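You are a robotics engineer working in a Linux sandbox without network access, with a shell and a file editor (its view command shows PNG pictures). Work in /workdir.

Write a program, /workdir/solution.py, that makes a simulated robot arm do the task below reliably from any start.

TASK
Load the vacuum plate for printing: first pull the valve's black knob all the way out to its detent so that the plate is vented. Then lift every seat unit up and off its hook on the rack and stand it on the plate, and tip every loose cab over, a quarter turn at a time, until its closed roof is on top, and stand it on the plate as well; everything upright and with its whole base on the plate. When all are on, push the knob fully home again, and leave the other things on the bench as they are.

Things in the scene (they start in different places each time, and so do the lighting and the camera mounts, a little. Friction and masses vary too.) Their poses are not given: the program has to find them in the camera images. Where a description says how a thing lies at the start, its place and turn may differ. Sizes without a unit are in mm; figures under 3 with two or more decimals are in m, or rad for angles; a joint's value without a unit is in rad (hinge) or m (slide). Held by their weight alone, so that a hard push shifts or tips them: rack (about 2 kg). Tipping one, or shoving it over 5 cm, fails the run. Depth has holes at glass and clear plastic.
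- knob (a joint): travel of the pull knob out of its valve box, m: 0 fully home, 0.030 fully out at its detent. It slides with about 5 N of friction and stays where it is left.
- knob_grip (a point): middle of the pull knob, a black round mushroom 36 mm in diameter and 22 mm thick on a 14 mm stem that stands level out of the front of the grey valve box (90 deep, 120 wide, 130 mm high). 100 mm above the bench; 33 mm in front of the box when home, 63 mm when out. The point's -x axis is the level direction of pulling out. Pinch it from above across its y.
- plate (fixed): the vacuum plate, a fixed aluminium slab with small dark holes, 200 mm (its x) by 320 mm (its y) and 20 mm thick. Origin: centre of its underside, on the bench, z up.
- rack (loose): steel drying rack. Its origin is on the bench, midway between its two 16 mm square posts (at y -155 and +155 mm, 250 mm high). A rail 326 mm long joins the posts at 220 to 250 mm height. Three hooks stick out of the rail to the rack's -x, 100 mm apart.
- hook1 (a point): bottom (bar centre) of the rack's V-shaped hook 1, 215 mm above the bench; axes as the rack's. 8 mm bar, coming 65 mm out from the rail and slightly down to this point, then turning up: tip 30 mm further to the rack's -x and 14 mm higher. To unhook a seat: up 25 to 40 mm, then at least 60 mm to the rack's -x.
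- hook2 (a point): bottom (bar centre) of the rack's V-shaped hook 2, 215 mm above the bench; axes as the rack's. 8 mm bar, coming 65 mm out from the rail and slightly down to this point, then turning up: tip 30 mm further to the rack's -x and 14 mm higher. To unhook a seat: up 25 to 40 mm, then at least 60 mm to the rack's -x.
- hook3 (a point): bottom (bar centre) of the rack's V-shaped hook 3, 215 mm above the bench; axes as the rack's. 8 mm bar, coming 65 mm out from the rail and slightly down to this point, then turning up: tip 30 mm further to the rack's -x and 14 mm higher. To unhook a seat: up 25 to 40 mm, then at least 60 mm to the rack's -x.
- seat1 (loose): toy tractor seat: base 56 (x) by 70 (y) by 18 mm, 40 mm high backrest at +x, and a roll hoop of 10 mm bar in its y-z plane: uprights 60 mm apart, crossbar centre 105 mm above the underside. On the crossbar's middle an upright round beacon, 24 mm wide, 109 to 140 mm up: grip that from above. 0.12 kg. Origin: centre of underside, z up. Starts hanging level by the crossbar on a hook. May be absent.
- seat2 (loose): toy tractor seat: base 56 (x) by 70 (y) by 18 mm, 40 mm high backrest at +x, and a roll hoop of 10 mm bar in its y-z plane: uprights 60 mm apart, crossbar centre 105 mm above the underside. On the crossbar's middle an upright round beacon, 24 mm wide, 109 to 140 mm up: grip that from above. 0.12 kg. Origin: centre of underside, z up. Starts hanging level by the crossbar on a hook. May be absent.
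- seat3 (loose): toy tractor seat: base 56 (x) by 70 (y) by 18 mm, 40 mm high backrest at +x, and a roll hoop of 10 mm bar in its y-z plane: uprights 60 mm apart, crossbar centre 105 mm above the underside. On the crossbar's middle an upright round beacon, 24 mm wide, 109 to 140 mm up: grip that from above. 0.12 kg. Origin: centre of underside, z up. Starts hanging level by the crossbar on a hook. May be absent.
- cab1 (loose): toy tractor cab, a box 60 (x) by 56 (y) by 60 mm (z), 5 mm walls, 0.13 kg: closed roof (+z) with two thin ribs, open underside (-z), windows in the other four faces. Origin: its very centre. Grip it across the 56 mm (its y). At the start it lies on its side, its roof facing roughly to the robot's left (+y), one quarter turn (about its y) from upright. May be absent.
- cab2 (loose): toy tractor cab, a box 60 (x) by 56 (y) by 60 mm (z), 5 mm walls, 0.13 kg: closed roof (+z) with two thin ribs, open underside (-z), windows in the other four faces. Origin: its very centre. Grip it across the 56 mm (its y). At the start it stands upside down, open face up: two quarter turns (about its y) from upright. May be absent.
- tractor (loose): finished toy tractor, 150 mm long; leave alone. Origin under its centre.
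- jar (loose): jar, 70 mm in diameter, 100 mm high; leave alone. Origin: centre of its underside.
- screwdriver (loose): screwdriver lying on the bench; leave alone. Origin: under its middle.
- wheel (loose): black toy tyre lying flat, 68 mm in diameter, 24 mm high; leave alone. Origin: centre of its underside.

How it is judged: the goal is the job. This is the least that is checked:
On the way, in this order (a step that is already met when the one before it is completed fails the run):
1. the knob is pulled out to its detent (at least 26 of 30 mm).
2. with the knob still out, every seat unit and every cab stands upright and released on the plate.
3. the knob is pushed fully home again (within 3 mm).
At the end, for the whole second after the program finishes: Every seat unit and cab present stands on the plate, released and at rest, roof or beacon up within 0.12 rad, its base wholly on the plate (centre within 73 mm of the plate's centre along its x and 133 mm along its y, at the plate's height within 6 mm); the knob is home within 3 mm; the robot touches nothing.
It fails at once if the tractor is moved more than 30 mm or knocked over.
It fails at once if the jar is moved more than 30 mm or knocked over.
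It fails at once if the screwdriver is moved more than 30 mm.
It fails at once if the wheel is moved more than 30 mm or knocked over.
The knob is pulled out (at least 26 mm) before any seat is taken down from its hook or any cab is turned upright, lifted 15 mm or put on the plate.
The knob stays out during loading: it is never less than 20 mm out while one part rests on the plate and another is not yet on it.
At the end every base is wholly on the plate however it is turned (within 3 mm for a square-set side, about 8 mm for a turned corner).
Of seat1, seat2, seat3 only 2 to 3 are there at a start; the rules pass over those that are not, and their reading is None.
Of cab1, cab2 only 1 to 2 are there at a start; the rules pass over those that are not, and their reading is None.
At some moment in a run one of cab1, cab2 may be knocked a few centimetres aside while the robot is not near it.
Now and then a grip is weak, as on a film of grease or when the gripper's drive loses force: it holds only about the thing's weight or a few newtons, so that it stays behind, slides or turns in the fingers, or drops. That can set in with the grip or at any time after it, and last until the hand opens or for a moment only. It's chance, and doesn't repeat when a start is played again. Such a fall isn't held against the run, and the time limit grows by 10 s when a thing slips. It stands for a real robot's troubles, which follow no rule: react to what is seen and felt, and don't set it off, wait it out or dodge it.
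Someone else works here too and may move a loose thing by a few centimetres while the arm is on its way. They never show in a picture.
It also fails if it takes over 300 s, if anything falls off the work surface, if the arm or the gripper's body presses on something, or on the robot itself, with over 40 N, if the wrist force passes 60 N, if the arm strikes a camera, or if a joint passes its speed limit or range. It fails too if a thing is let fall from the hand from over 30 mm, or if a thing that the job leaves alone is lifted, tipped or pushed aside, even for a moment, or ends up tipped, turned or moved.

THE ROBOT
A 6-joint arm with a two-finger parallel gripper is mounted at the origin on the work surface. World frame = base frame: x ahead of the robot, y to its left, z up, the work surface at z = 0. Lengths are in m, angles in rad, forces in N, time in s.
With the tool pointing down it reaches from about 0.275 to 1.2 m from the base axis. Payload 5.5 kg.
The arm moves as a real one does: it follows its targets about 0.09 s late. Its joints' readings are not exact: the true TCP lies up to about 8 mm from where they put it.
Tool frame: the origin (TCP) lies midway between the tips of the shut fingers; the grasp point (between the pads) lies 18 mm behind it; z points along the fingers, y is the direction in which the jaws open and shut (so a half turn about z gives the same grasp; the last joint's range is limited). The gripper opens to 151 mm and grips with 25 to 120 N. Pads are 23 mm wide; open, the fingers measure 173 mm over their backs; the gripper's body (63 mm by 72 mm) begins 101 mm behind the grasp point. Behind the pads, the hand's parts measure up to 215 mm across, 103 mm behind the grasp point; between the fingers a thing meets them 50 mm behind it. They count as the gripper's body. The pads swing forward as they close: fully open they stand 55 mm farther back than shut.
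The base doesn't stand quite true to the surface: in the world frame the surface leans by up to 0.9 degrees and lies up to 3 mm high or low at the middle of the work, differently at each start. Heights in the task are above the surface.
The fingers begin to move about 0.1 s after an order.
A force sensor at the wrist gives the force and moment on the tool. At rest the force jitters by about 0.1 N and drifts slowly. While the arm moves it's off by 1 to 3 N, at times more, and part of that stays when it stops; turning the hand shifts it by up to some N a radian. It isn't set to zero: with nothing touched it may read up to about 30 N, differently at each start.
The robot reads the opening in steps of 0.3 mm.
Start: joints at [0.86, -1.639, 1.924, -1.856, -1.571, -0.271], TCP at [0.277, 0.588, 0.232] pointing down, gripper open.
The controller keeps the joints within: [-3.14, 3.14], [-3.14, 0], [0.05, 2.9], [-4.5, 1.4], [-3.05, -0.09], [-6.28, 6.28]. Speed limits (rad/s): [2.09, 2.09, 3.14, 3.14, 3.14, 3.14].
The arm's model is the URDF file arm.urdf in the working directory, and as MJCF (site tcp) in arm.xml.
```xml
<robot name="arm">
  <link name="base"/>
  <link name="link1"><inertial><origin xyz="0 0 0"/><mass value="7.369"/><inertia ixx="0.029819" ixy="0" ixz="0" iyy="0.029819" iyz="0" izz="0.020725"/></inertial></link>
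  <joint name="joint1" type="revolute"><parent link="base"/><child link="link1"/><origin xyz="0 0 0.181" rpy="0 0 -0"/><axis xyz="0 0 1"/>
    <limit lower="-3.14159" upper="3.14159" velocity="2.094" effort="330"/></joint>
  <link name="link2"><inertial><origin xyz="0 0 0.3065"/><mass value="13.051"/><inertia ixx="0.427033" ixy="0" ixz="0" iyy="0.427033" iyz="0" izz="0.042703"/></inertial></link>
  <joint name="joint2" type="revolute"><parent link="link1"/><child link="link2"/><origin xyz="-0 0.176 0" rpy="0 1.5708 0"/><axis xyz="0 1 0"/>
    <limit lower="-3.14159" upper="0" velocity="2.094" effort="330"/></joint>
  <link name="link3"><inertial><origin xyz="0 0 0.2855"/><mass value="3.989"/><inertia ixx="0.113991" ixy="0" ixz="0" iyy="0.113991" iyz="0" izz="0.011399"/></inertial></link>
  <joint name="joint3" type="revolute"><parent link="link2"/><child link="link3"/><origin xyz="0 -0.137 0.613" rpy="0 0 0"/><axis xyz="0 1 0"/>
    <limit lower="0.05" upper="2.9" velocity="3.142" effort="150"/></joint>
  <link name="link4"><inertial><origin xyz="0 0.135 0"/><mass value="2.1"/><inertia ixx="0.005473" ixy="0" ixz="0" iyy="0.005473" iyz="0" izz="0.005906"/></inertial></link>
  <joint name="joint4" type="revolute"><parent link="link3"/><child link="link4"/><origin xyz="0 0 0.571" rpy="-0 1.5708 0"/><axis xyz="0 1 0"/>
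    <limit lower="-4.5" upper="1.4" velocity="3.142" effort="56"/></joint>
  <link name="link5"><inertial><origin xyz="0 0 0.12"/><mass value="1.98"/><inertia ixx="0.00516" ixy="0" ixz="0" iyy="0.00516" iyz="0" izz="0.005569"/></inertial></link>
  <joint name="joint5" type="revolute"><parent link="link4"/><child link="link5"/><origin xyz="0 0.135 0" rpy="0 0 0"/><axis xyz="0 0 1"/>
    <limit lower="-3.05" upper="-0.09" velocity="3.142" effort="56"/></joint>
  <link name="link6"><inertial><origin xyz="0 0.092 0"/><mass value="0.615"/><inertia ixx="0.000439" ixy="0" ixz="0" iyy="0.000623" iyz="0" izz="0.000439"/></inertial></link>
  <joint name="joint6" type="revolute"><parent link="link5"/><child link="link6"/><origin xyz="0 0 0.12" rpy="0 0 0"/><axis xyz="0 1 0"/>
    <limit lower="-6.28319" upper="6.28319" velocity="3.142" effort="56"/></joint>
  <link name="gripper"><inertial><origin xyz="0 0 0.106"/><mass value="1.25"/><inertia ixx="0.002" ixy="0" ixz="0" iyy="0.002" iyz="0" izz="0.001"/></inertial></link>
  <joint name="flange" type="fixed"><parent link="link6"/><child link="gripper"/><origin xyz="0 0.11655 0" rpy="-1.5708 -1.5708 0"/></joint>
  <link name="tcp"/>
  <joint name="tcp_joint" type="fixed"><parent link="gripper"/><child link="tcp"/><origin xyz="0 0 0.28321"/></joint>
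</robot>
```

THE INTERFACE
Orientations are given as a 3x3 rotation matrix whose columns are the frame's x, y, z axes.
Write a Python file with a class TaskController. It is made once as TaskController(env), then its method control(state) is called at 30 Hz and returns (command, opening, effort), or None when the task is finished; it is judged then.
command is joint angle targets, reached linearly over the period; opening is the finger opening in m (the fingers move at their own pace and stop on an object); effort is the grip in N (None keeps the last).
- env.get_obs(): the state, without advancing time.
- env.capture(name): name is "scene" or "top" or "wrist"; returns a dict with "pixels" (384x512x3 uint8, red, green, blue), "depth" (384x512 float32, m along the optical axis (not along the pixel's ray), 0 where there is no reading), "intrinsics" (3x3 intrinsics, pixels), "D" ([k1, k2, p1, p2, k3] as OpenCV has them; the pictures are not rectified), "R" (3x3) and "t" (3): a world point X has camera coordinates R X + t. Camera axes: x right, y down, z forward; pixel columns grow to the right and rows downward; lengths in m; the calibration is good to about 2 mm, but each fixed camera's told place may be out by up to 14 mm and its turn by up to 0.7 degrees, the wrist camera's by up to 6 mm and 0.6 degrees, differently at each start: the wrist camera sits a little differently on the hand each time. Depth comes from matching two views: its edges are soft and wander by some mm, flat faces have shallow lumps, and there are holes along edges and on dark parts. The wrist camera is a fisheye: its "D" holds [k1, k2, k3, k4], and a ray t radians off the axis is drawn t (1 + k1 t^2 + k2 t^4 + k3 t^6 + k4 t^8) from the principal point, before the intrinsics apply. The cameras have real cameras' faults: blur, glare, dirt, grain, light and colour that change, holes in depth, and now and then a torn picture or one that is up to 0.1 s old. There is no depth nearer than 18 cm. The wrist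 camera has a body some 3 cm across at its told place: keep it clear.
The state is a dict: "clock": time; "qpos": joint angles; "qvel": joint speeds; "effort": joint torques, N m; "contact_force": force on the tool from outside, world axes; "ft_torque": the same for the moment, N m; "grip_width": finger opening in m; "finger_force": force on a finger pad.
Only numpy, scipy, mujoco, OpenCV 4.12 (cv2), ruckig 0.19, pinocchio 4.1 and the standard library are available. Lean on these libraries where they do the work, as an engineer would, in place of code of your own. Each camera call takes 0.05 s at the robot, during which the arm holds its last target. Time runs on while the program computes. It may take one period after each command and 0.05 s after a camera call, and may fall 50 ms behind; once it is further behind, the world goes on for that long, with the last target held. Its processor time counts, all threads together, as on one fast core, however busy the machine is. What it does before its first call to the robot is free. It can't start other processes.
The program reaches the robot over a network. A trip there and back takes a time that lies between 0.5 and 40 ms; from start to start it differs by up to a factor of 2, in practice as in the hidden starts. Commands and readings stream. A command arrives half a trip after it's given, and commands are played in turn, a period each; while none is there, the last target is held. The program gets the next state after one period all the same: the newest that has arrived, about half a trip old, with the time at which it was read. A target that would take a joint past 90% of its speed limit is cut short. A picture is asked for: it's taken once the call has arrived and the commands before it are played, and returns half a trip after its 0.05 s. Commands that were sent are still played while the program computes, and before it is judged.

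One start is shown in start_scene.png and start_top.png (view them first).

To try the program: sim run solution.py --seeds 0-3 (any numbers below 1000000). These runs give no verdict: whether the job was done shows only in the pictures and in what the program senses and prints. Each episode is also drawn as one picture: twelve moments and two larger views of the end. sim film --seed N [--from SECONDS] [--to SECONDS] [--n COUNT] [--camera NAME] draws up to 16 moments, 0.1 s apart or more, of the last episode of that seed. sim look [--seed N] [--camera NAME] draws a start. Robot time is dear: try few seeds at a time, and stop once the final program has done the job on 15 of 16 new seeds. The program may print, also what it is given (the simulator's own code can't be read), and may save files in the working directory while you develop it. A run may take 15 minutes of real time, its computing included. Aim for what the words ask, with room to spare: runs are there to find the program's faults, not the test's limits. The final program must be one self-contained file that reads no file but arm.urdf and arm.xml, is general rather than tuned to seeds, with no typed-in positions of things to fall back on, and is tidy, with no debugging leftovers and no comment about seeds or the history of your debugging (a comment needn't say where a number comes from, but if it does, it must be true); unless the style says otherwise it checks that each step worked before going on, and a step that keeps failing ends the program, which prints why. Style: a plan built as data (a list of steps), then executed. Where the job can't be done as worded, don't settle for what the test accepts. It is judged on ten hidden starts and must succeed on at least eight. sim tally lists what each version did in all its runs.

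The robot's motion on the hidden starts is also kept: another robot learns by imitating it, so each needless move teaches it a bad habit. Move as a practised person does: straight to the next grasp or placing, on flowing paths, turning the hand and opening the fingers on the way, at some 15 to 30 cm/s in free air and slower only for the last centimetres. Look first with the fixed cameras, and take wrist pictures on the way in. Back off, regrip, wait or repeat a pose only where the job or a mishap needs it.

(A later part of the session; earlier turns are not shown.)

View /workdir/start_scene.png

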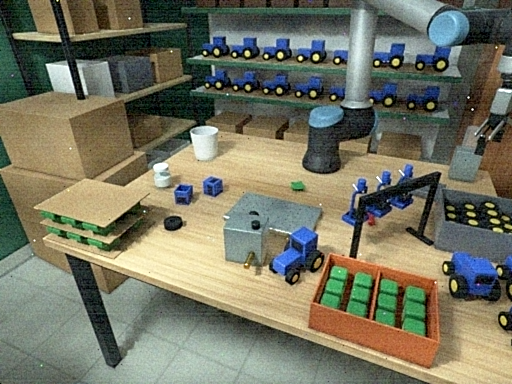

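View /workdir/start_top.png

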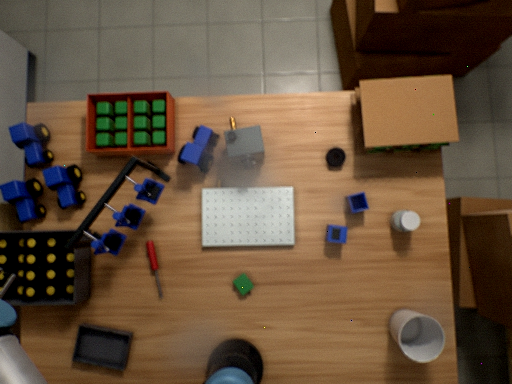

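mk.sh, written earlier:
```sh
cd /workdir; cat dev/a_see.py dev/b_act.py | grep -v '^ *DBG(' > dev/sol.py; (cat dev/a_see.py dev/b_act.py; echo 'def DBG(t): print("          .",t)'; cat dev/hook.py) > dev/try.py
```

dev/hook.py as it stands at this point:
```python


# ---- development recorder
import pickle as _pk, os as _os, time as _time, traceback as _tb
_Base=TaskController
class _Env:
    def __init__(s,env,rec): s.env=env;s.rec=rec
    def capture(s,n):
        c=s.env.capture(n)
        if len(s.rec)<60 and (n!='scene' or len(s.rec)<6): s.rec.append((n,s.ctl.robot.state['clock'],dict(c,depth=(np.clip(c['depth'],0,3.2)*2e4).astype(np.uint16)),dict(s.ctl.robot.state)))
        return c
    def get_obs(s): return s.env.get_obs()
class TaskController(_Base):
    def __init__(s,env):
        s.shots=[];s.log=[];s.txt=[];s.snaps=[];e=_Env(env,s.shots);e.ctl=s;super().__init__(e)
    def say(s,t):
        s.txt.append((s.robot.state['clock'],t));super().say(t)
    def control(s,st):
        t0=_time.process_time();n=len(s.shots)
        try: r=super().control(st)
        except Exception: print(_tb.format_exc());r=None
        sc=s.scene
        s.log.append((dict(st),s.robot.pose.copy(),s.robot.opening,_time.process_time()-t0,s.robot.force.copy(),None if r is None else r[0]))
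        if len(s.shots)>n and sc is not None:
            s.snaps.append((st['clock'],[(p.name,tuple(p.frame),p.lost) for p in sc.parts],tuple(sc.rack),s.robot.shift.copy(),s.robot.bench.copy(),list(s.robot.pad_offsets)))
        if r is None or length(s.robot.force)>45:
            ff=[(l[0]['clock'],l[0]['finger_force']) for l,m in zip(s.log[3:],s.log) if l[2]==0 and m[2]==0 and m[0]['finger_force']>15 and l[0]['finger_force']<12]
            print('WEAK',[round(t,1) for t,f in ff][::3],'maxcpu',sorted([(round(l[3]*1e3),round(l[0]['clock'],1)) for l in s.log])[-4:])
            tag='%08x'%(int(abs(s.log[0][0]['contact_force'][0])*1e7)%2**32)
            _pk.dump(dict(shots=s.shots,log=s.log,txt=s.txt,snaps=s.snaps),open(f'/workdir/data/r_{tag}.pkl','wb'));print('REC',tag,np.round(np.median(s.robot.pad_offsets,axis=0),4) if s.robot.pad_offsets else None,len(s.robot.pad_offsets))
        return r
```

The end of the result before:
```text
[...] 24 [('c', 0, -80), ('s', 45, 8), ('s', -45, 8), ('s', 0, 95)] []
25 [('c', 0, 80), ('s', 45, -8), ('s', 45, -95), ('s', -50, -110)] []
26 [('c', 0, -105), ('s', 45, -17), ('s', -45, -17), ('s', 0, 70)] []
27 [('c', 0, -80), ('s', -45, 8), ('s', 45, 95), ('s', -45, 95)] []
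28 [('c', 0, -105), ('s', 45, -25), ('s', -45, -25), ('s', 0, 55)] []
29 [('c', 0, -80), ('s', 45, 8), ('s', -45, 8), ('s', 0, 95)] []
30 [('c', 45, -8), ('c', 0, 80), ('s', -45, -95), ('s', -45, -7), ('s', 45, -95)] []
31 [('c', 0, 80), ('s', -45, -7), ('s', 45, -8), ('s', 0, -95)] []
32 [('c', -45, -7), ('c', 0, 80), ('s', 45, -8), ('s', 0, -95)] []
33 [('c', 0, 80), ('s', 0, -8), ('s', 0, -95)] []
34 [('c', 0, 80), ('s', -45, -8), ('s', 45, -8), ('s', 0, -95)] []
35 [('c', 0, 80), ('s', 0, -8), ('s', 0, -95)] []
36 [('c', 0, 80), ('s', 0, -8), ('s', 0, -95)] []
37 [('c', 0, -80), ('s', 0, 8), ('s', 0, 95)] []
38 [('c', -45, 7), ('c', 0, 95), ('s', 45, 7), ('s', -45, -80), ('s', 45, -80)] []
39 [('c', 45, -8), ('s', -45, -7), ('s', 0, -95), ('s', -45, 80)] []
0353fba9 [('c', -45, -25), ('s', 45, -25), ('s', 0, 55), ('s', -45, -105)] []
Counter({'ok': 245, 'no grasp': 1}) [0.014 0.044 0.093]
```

```bash
cd /workdir; cp dev/sol.py solution.py; awk 'length>120' solution.py; cat > dev/f.sh <<'E'
sim run solution.py --seeds $1 | tee -a dev/final2.txt | grep -vE "s  (pick|put down): (cab|seat) [0-9]$|withdraw$|check plate$|survey$|printed|(pull|push) knob$" | sed 's/(forces smoothed over 0.04 s; joint_speed as a share of its limit)//'
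E
sh dev/f.sh 101,104,105,106,107
```

```text
seed 101: ran (46.27 s, 0.16 s of it while the program computed)
  peaks : {'wrist_N': 20.23, 'joint_speed': 0.67}; upsets: ['cab2 knocked at 34.5 s']
       0.0 s  found cab 1 (2 turns), seat 1 (0 turns), seat 2 (0 turns), seat 3 (0 turns)
       6.8 s  knob moved 29.8 mm, end stop felt, seen 29.4 mm out
      43.3 s  knob moved 30.3 mm, end stop felt, seen -0.0 mm out
      44.8 s  done
seed 104: ran (40.28 s, 0.17 s of it while the program computed)
  peaks : {'wrist_N': 18.07, 'joint_speed': 0.55}; upsets: ['cab1 knocked at 31.8 s']
       0.0 s  found cab 1 (1 turns), seat 1 (0 turns), seat 2 (0 turns)
       6.5 s  knob moved 30.1 mm, end stop felt, seen 29.7 mm out
      19.6 s  put down: seat 1: the grip went weak
      19.6 s  find: seat 1
      19.9 s  seat 1 is at [0.609 0.265 0.12 ], 0 turns from upright
      23.6 s  put down: seat 1: the grip faltered
      37.3 s  knob moved 30.3 mm, end stop felt, seen -0.1 mm out
      38.8 s  done
seed 105: ran (51.86 s, 0.09 s of it while the program computed)
  peaks : {'wrist_N': 22.66, 'joint_speed': 0.69}; upsets: ['cab1 was moved 29 mm at 7.8 s', 'cab1 knocked at 31.9 s']
       0.0 s  found cab 1 (1 turns), cab 2 (2 turns), seat 1 (0 turns), seat 2 (0 turns)
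       6.8 s  knob moved 29.5 mm, end stop felt, seen 29.3 mm out
      24.3 s  put down: cab 1: the grip went weak
      24.3 s  find: cab 1
      24.7 s  cab 1 is at [ 0.471 -0.346  0.03 ], 1 turns from upright
      48.9 s  knob moved 30.2 mm, end stop felt, seen -0.1 mm out
      50.4 s  done
seed 106: ran (40.18 s, 0.23 s of it while the program computed)
  peaks : {'wrist_N': 18.03, 'joint_speed': 0.76}
       0.0 s  found cab 1 (2 turns), seat 1 (0 turns), seat 2 (0 turns)
       7.6 s  knob moved 29.5 mm, end stop felt, seen 28.8 mm out
      23.4 s  put down: seat 1: the grip faltered
      37.2 s  knob moved 30.3 mm, end stop felt, seen -0.1 mm out
      38.8 s  done
seed 107: ran (45.23 s, 0.12 s of it while the program computed)
  peaks : {'wrist_N': 20.69, 'joint_speed': 0.7}; upsets: ['cab2 knocked at 20.1 s']
       0.0 s  found cab 1 (2 turns), seat 1 (0 turns), seat 2 (0 turns), seat 3 (0 turns)
       6.9 s  knob moved 30.0 mm, end stop felt, seen 29.6 mm out
      42.3 s  knob moved 30.3 mm, end stop felt, seen 0.3 mm out
      43.8 s  done
seed 101 drawn, picture: /workdir/pics/film_90_101.png
seed 104 drawn, picture: /workdir/pics/film_90_104.png
seed 105 drawn, picture: /workdir/pics/film_90_105.png
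seed 106 drawn, picture: /workdir/pics/film_90_106.png
seed 107 drawn, picture: /workdir/pics/film_90_107.png
5 run
```

```bash
cd /workdir; cat > dev/ends.py <<'E'
import sys,glob,os,cv2,numpy as np
rows=[]
for s in sys.argv[1:]:
    f=max(glob.glob(f'pics/film_*_{s}.png'),key=os.path.getmtime);im=cv2.imread(f)
    sc=cv2.resize(im[530:630,990:1170],None,fx=3.2,fy=3.2,interpolation=cv2.INTER_CUBIC)
    w=cv2.resize(im[800:1050,130:450],(410,320));t=cv2.resize(im[820:1040,690:1090],(582,320))
    r=np.hstack([sc,w,t]);cv2.putText(r,s,(5,25),0,.9,(0,0,255),2);rows.append(r)
cv2.imwrite('dev/m.png',np.vstack(rows))
E
python3 dev/ends.py 101 104 105 106 107; sed -n '/^seed 104/,/^seed 105/p;/^seed 106/,/^seed 107/p' dev/final2.txt | grep -E "^ +[123][0-9]\."
```

View /workdir/dev/m.png

```text
      10.3 s  put down: cab 1
      13.7 s  pick: seat 1
      17.6 s  put down: seat 1
      19.6 s  put down: seat 1: the grip went weak
      19.6 s  find: seat 1
      19.9 s  seat 1 is at [0.609 0.265 0.12 ], 0 turns from upright
      19.9 s  pick: seat 1
      22.1 s  put down: seat 1
      23.6 s  put down: seat 1: the grip faltered
      23.9 s  put down: seat 1
      26.1 s  pick: seat 2
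      29.3 s  put down: seat 2
      32.2 s  check plate
      32.2 s  push knob
      37.3 s  knob moved 30.3 mm, end stop felt, seen -0.1 mm out
      37.3 s  withdraw
      38.8 s  done
      10.6 s  put down: cab 1
      13.2 s  pick: cab 1
      15.4 s  put down: cab 1
      18.8 s  pick: seat 1
      22.3 s  put down: seat 1
      23.4 s  put down: seat 1: the grip faltered
      23.7 s  put down: seat 1
      26.0 s  pick: seat 2
      29.1 s  put down: seat 2
      32.2 s  check plate
      32.2 s  push knob
      37.2 s  knob moved 30.3 mm, end stop felt, seen -0.1 mm out
      37.2 s  withdraw
      38.8 s  done
```

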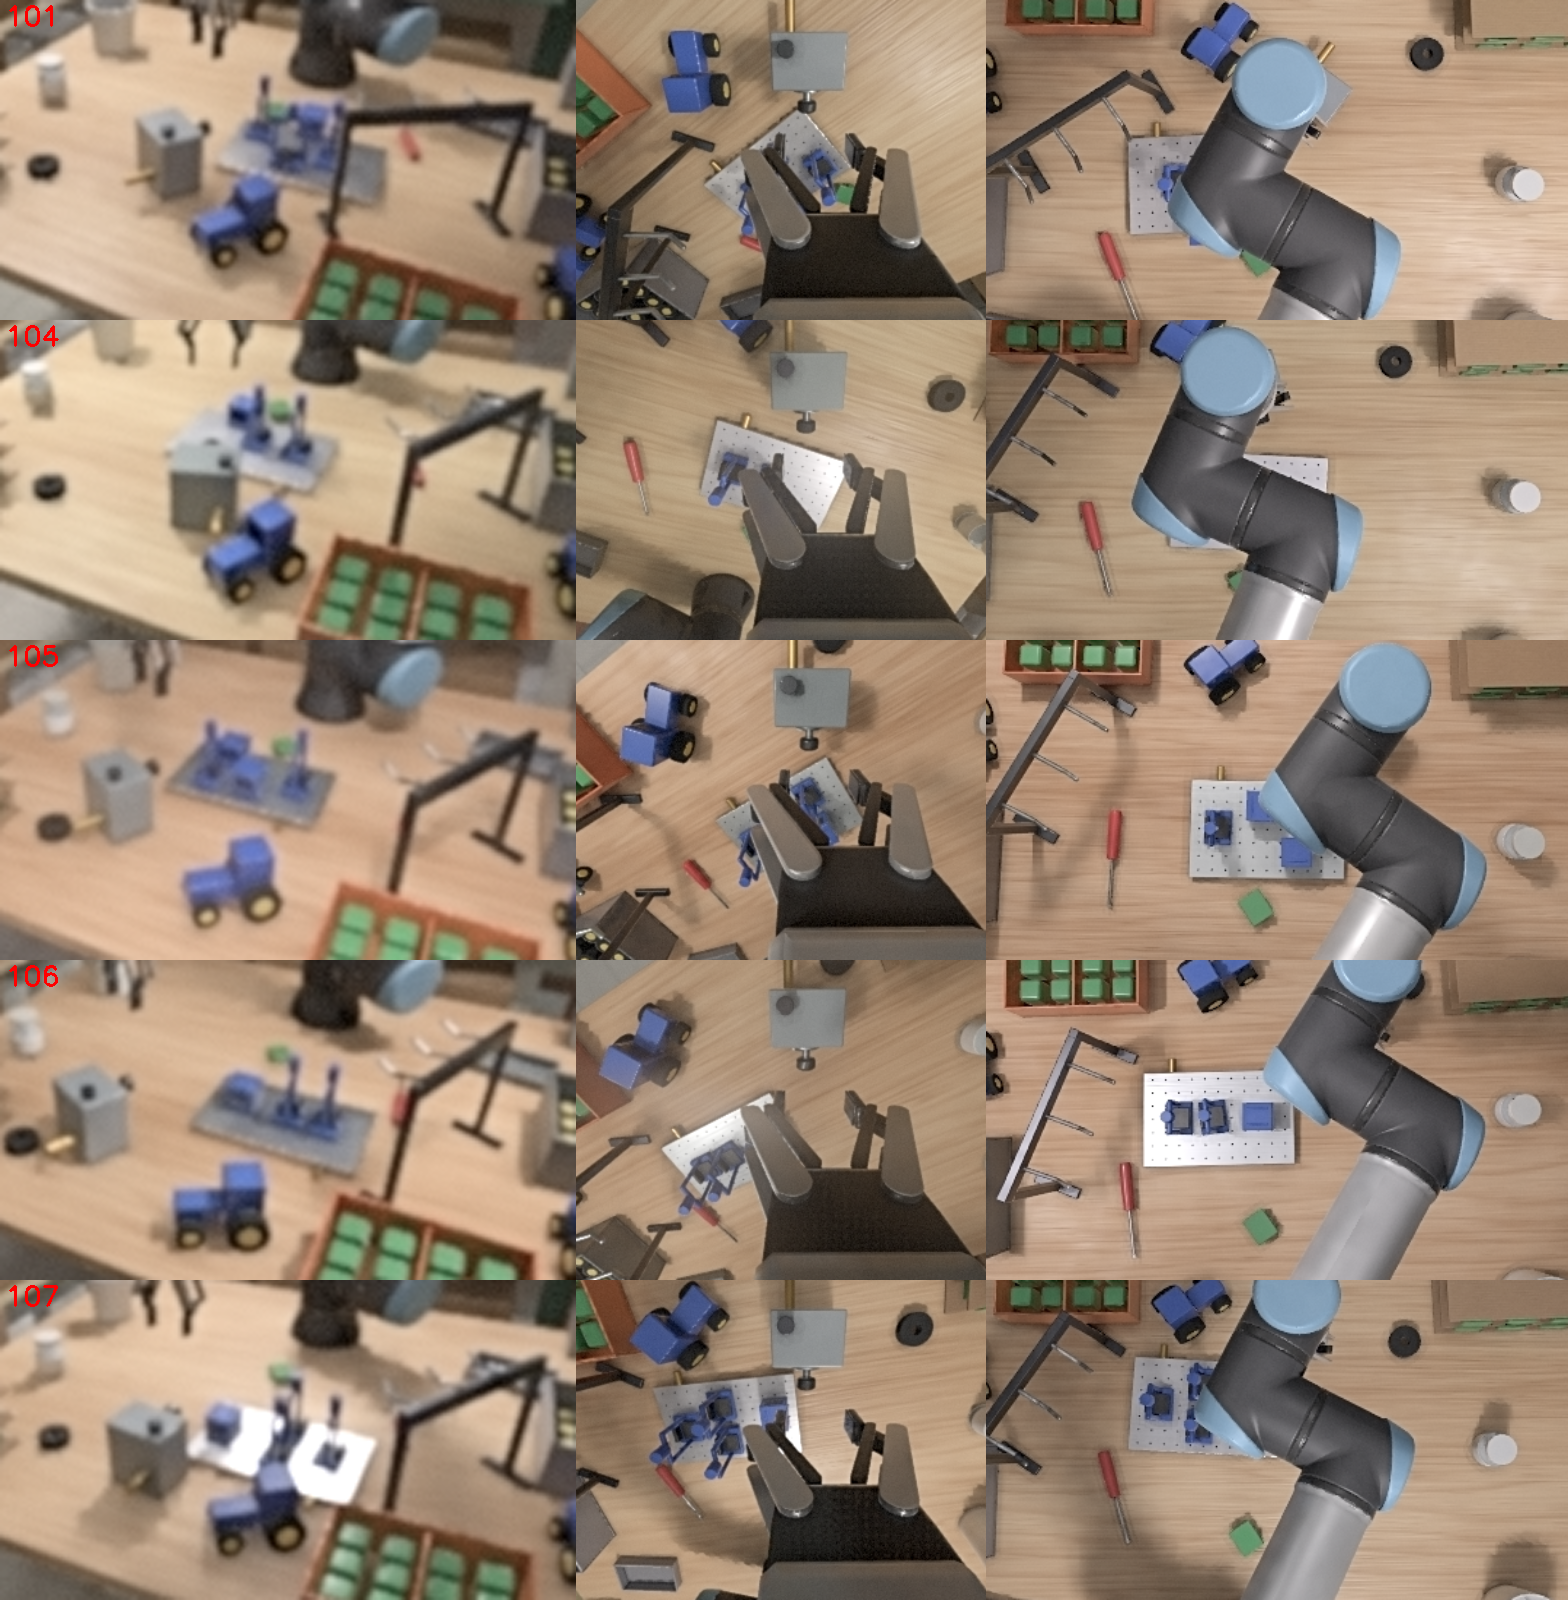

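```bash
cd /workdir; sim film --seed 101 --from 34 --to 38.5 --n 4 --camera top; sim film --seed 104 --from 31.5 --to 35 --n 4 --camera wrist; sed -n '/^seed 101/,/^seed 104/p' dev/final2.txt | tail -12
```

```text
picture: /workdir/pics/part_9_101.png
picture: /workdir/pics/part_10_104.png
      25.7 s  pick: seat 2
      28.7 s  put down: seat 2
      31.6 s  pick: seat 3
      34.6 s  put down: seat 3
      38.7 s  check plate
      38.7 s  push knob
      43.3 s  knob moved 30.3 mm, end stop felt, seen -0.0 mm out
      43.3 s  withdraw
      44.8 s  done
seed 104: ran (40.28 s, 0.17 s of it while the program computed)
seed 101 drawn, picture: /workdir/pics/film_90_101.png
seed 104 drawn, picture: /workdir/pics/film_90_104.png
```

View /workdir/pics/part_9_101.png

View /workdir/pics/part_10_104.png

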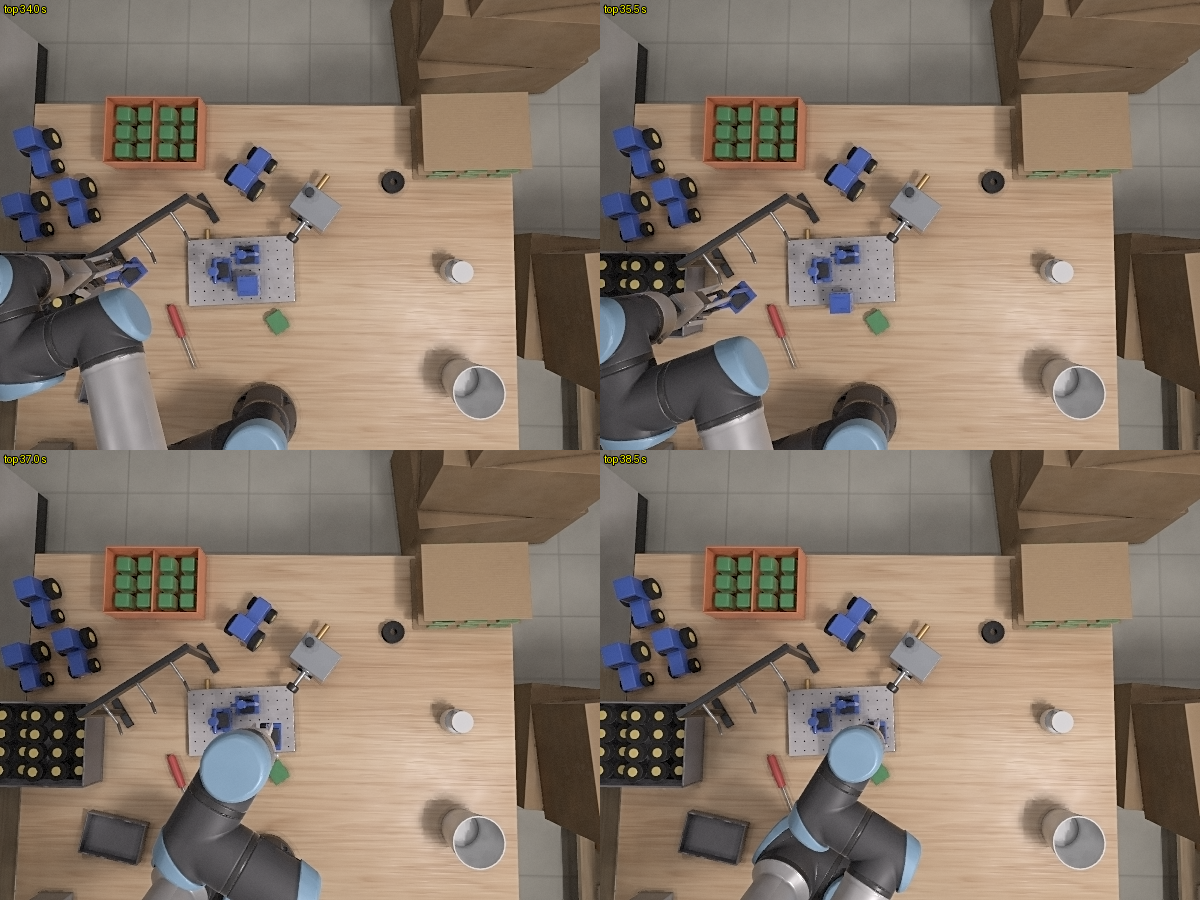

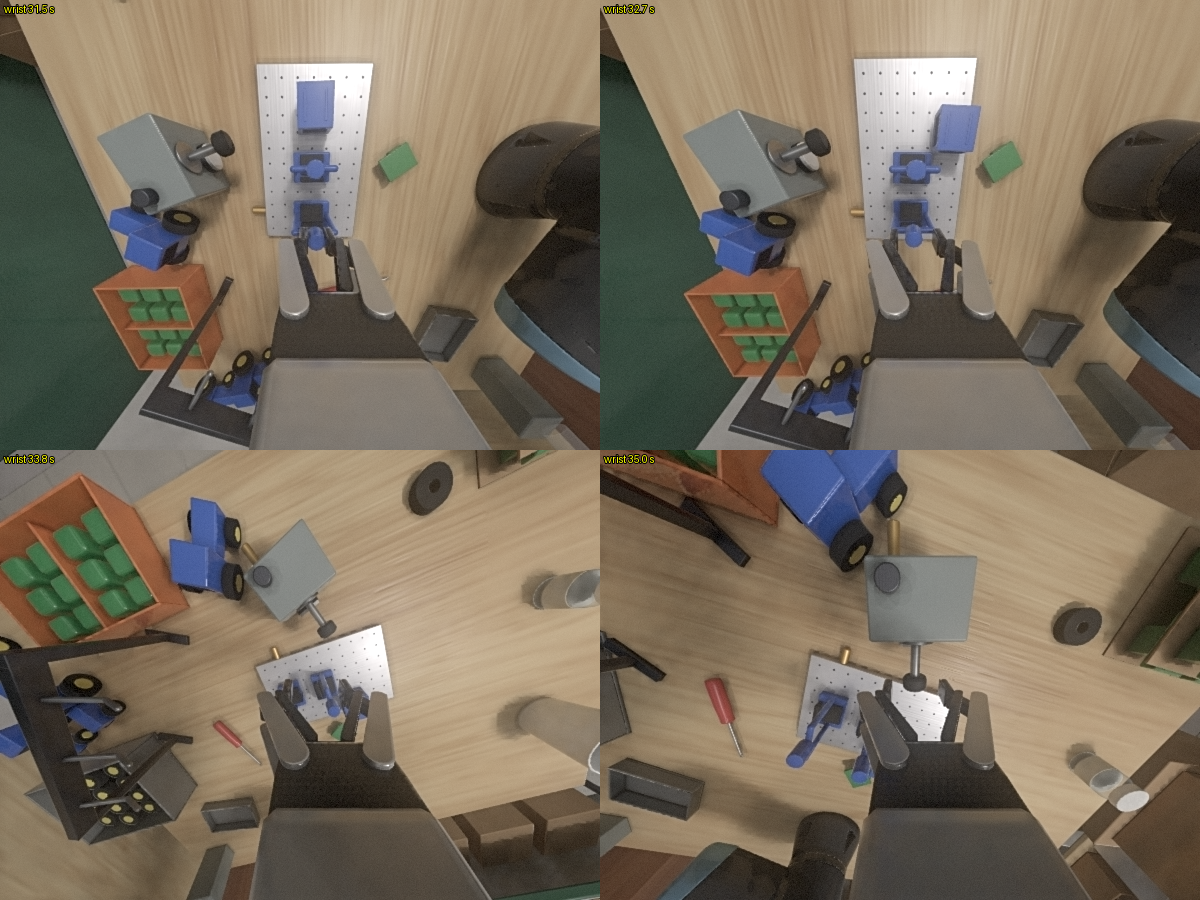

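```bash
cd /workdir; python3 - <<'E'
s=open('dev/hook.py').read()
i=s.index("        if len(s.rec)<60");j=s.index("s.rec.append",i)
s=s[:i]+"        if len(s.rec)>=60: del s.rec[5]\n        "+s[j:];open('dev/hook.py','w').write(s)
E
sh dev/mk.sh; sim run dev/try.py --seeds 101,104,107 > dev/out.txt; grep -A60 -E "check plate" dev/out.txt | grep -vE "bench|seat|bears|knob (err|clo)" | cut -c1-130 | awk '/^seed/{p=0} /check plate/{p=1} p'
```

```text
      38.5 s  check plate
              . review top cab 1 0.00 0.00
              . review scene cab 1 0.40 0.24
              . review wrist cab 1 0.28 0.28
      38.5 s  push knob
              . review top cab 1 0.00 0.00
              . review scene cab 1 0.56 0.28
              . review wrist cab 1 0.00 0.00
      43.1 s  knob moved 30.3 mm, end stop felt, seen 0.3 mm out
      43.1 s  withdraw
              . review top cab 1 0.00 0.00
              . review scene cab 1 0.56 0.28
              . review wrist cab 1 0.00 0.00
      44.6 s  done
    WEAK [] maxcpu [(122, 44.6), (151, 41.1), (231, 38.5), (345, 0.0)]
    REC 0353fba9 [-0.0034  0.0011 -0.0003] 10
      31.4 s  check plate
              . review top cab 1 1.00 0.00
              . confirm cab 1 0.59 n 398 d [-0.0014 -0.0036  0.    ]
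      31.4 s  push knob
              . review top cab 1 0.04 0.04
              . review scene cab 1 0.84 0.80
              . locate cab 1 0.18 n 61 d [-0.036  0.073  0.   ] up [ 0. -0.  1.]
      34.5 s  push knob: cab 1 is no longer in its place on the plate
      34.5 s  find: cab 1
              . locate cab 1 0.26 n 65 d [-0.019  0.186  0.   ] up [-1.  -0.1  0. ]
              . locate cab 1 0.65 n 134 d [-0.064  0.032  0.   ] up [-0.1 -1.   0. ]
              . locate cab 1 0.57 n 402 d [-0.064  0.034  0.   ] up [0. 0. 1.]
      37.2 s  cab 1 is at [ 0.367 -0.082  0.05 ], 0 turns from upright
      37.2 s  pick: cab 1
              . locate cab 1 0.81 n 1539 d [0.004 0.002 0.   ] up [0. 0. 1.]
      39.0 s  pick: cab 1: it stands on the plate after all
      39.4 s  check plate
      39.4 s  push knob
              . review top cab 1 0.00 0.00
              . review scene cab 1 0.04 0.00
              . review wrist cab 1 0.00 0.00
      44.1 s  knob moved 30.3 mm, end stop felt, seen 2.8 mm out
      44.1 s  withdraw
              . review top cab 1 0.00 0.00
              . review scene cab 1 0.76 0.00
              . review wrist cab 1 0.00 0.00
      45.6 s  done
    WEAK [10.4] maxcpu [(160, 31.4), (180, 42.1), (198, 34.5), (306, 0.0)]
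    REC 009cd75d [-0.0034 -0.0006 -0.0003] 12
      37.2 s  check plate
              . review top cab 1 1.00 0.00
              . confirm cab 1 0.58 n 354 d [0.0002 0.0009 0.    ]
      37.2 s  push knob
              . review top cab 1 0.00 0.00
              . review scene cab 1 1.00 0.00
              . confirm cab 1 0.72 n 375 d [-0.0062 -0.0062  0.    ]
      42.3 s  knob moved 30.4 mm, end stop felt, seen 0.1 mm out
      42.3 s  withdraw
              . review top cab 1 0.00 0.00
              . review scene cab 1 1.00 0.00
              . confirm cab 1 0.68 n 358 d [-0.0063 -0.0063  0.    ]
      43.8 s  done
    WEAK [] maxcpu [(151, 37.2), (155, 43.8), (187, 40.4), (353, 0.0)]
    REC 00591947 [-0.0005  0.0017  0.0041] 8
```

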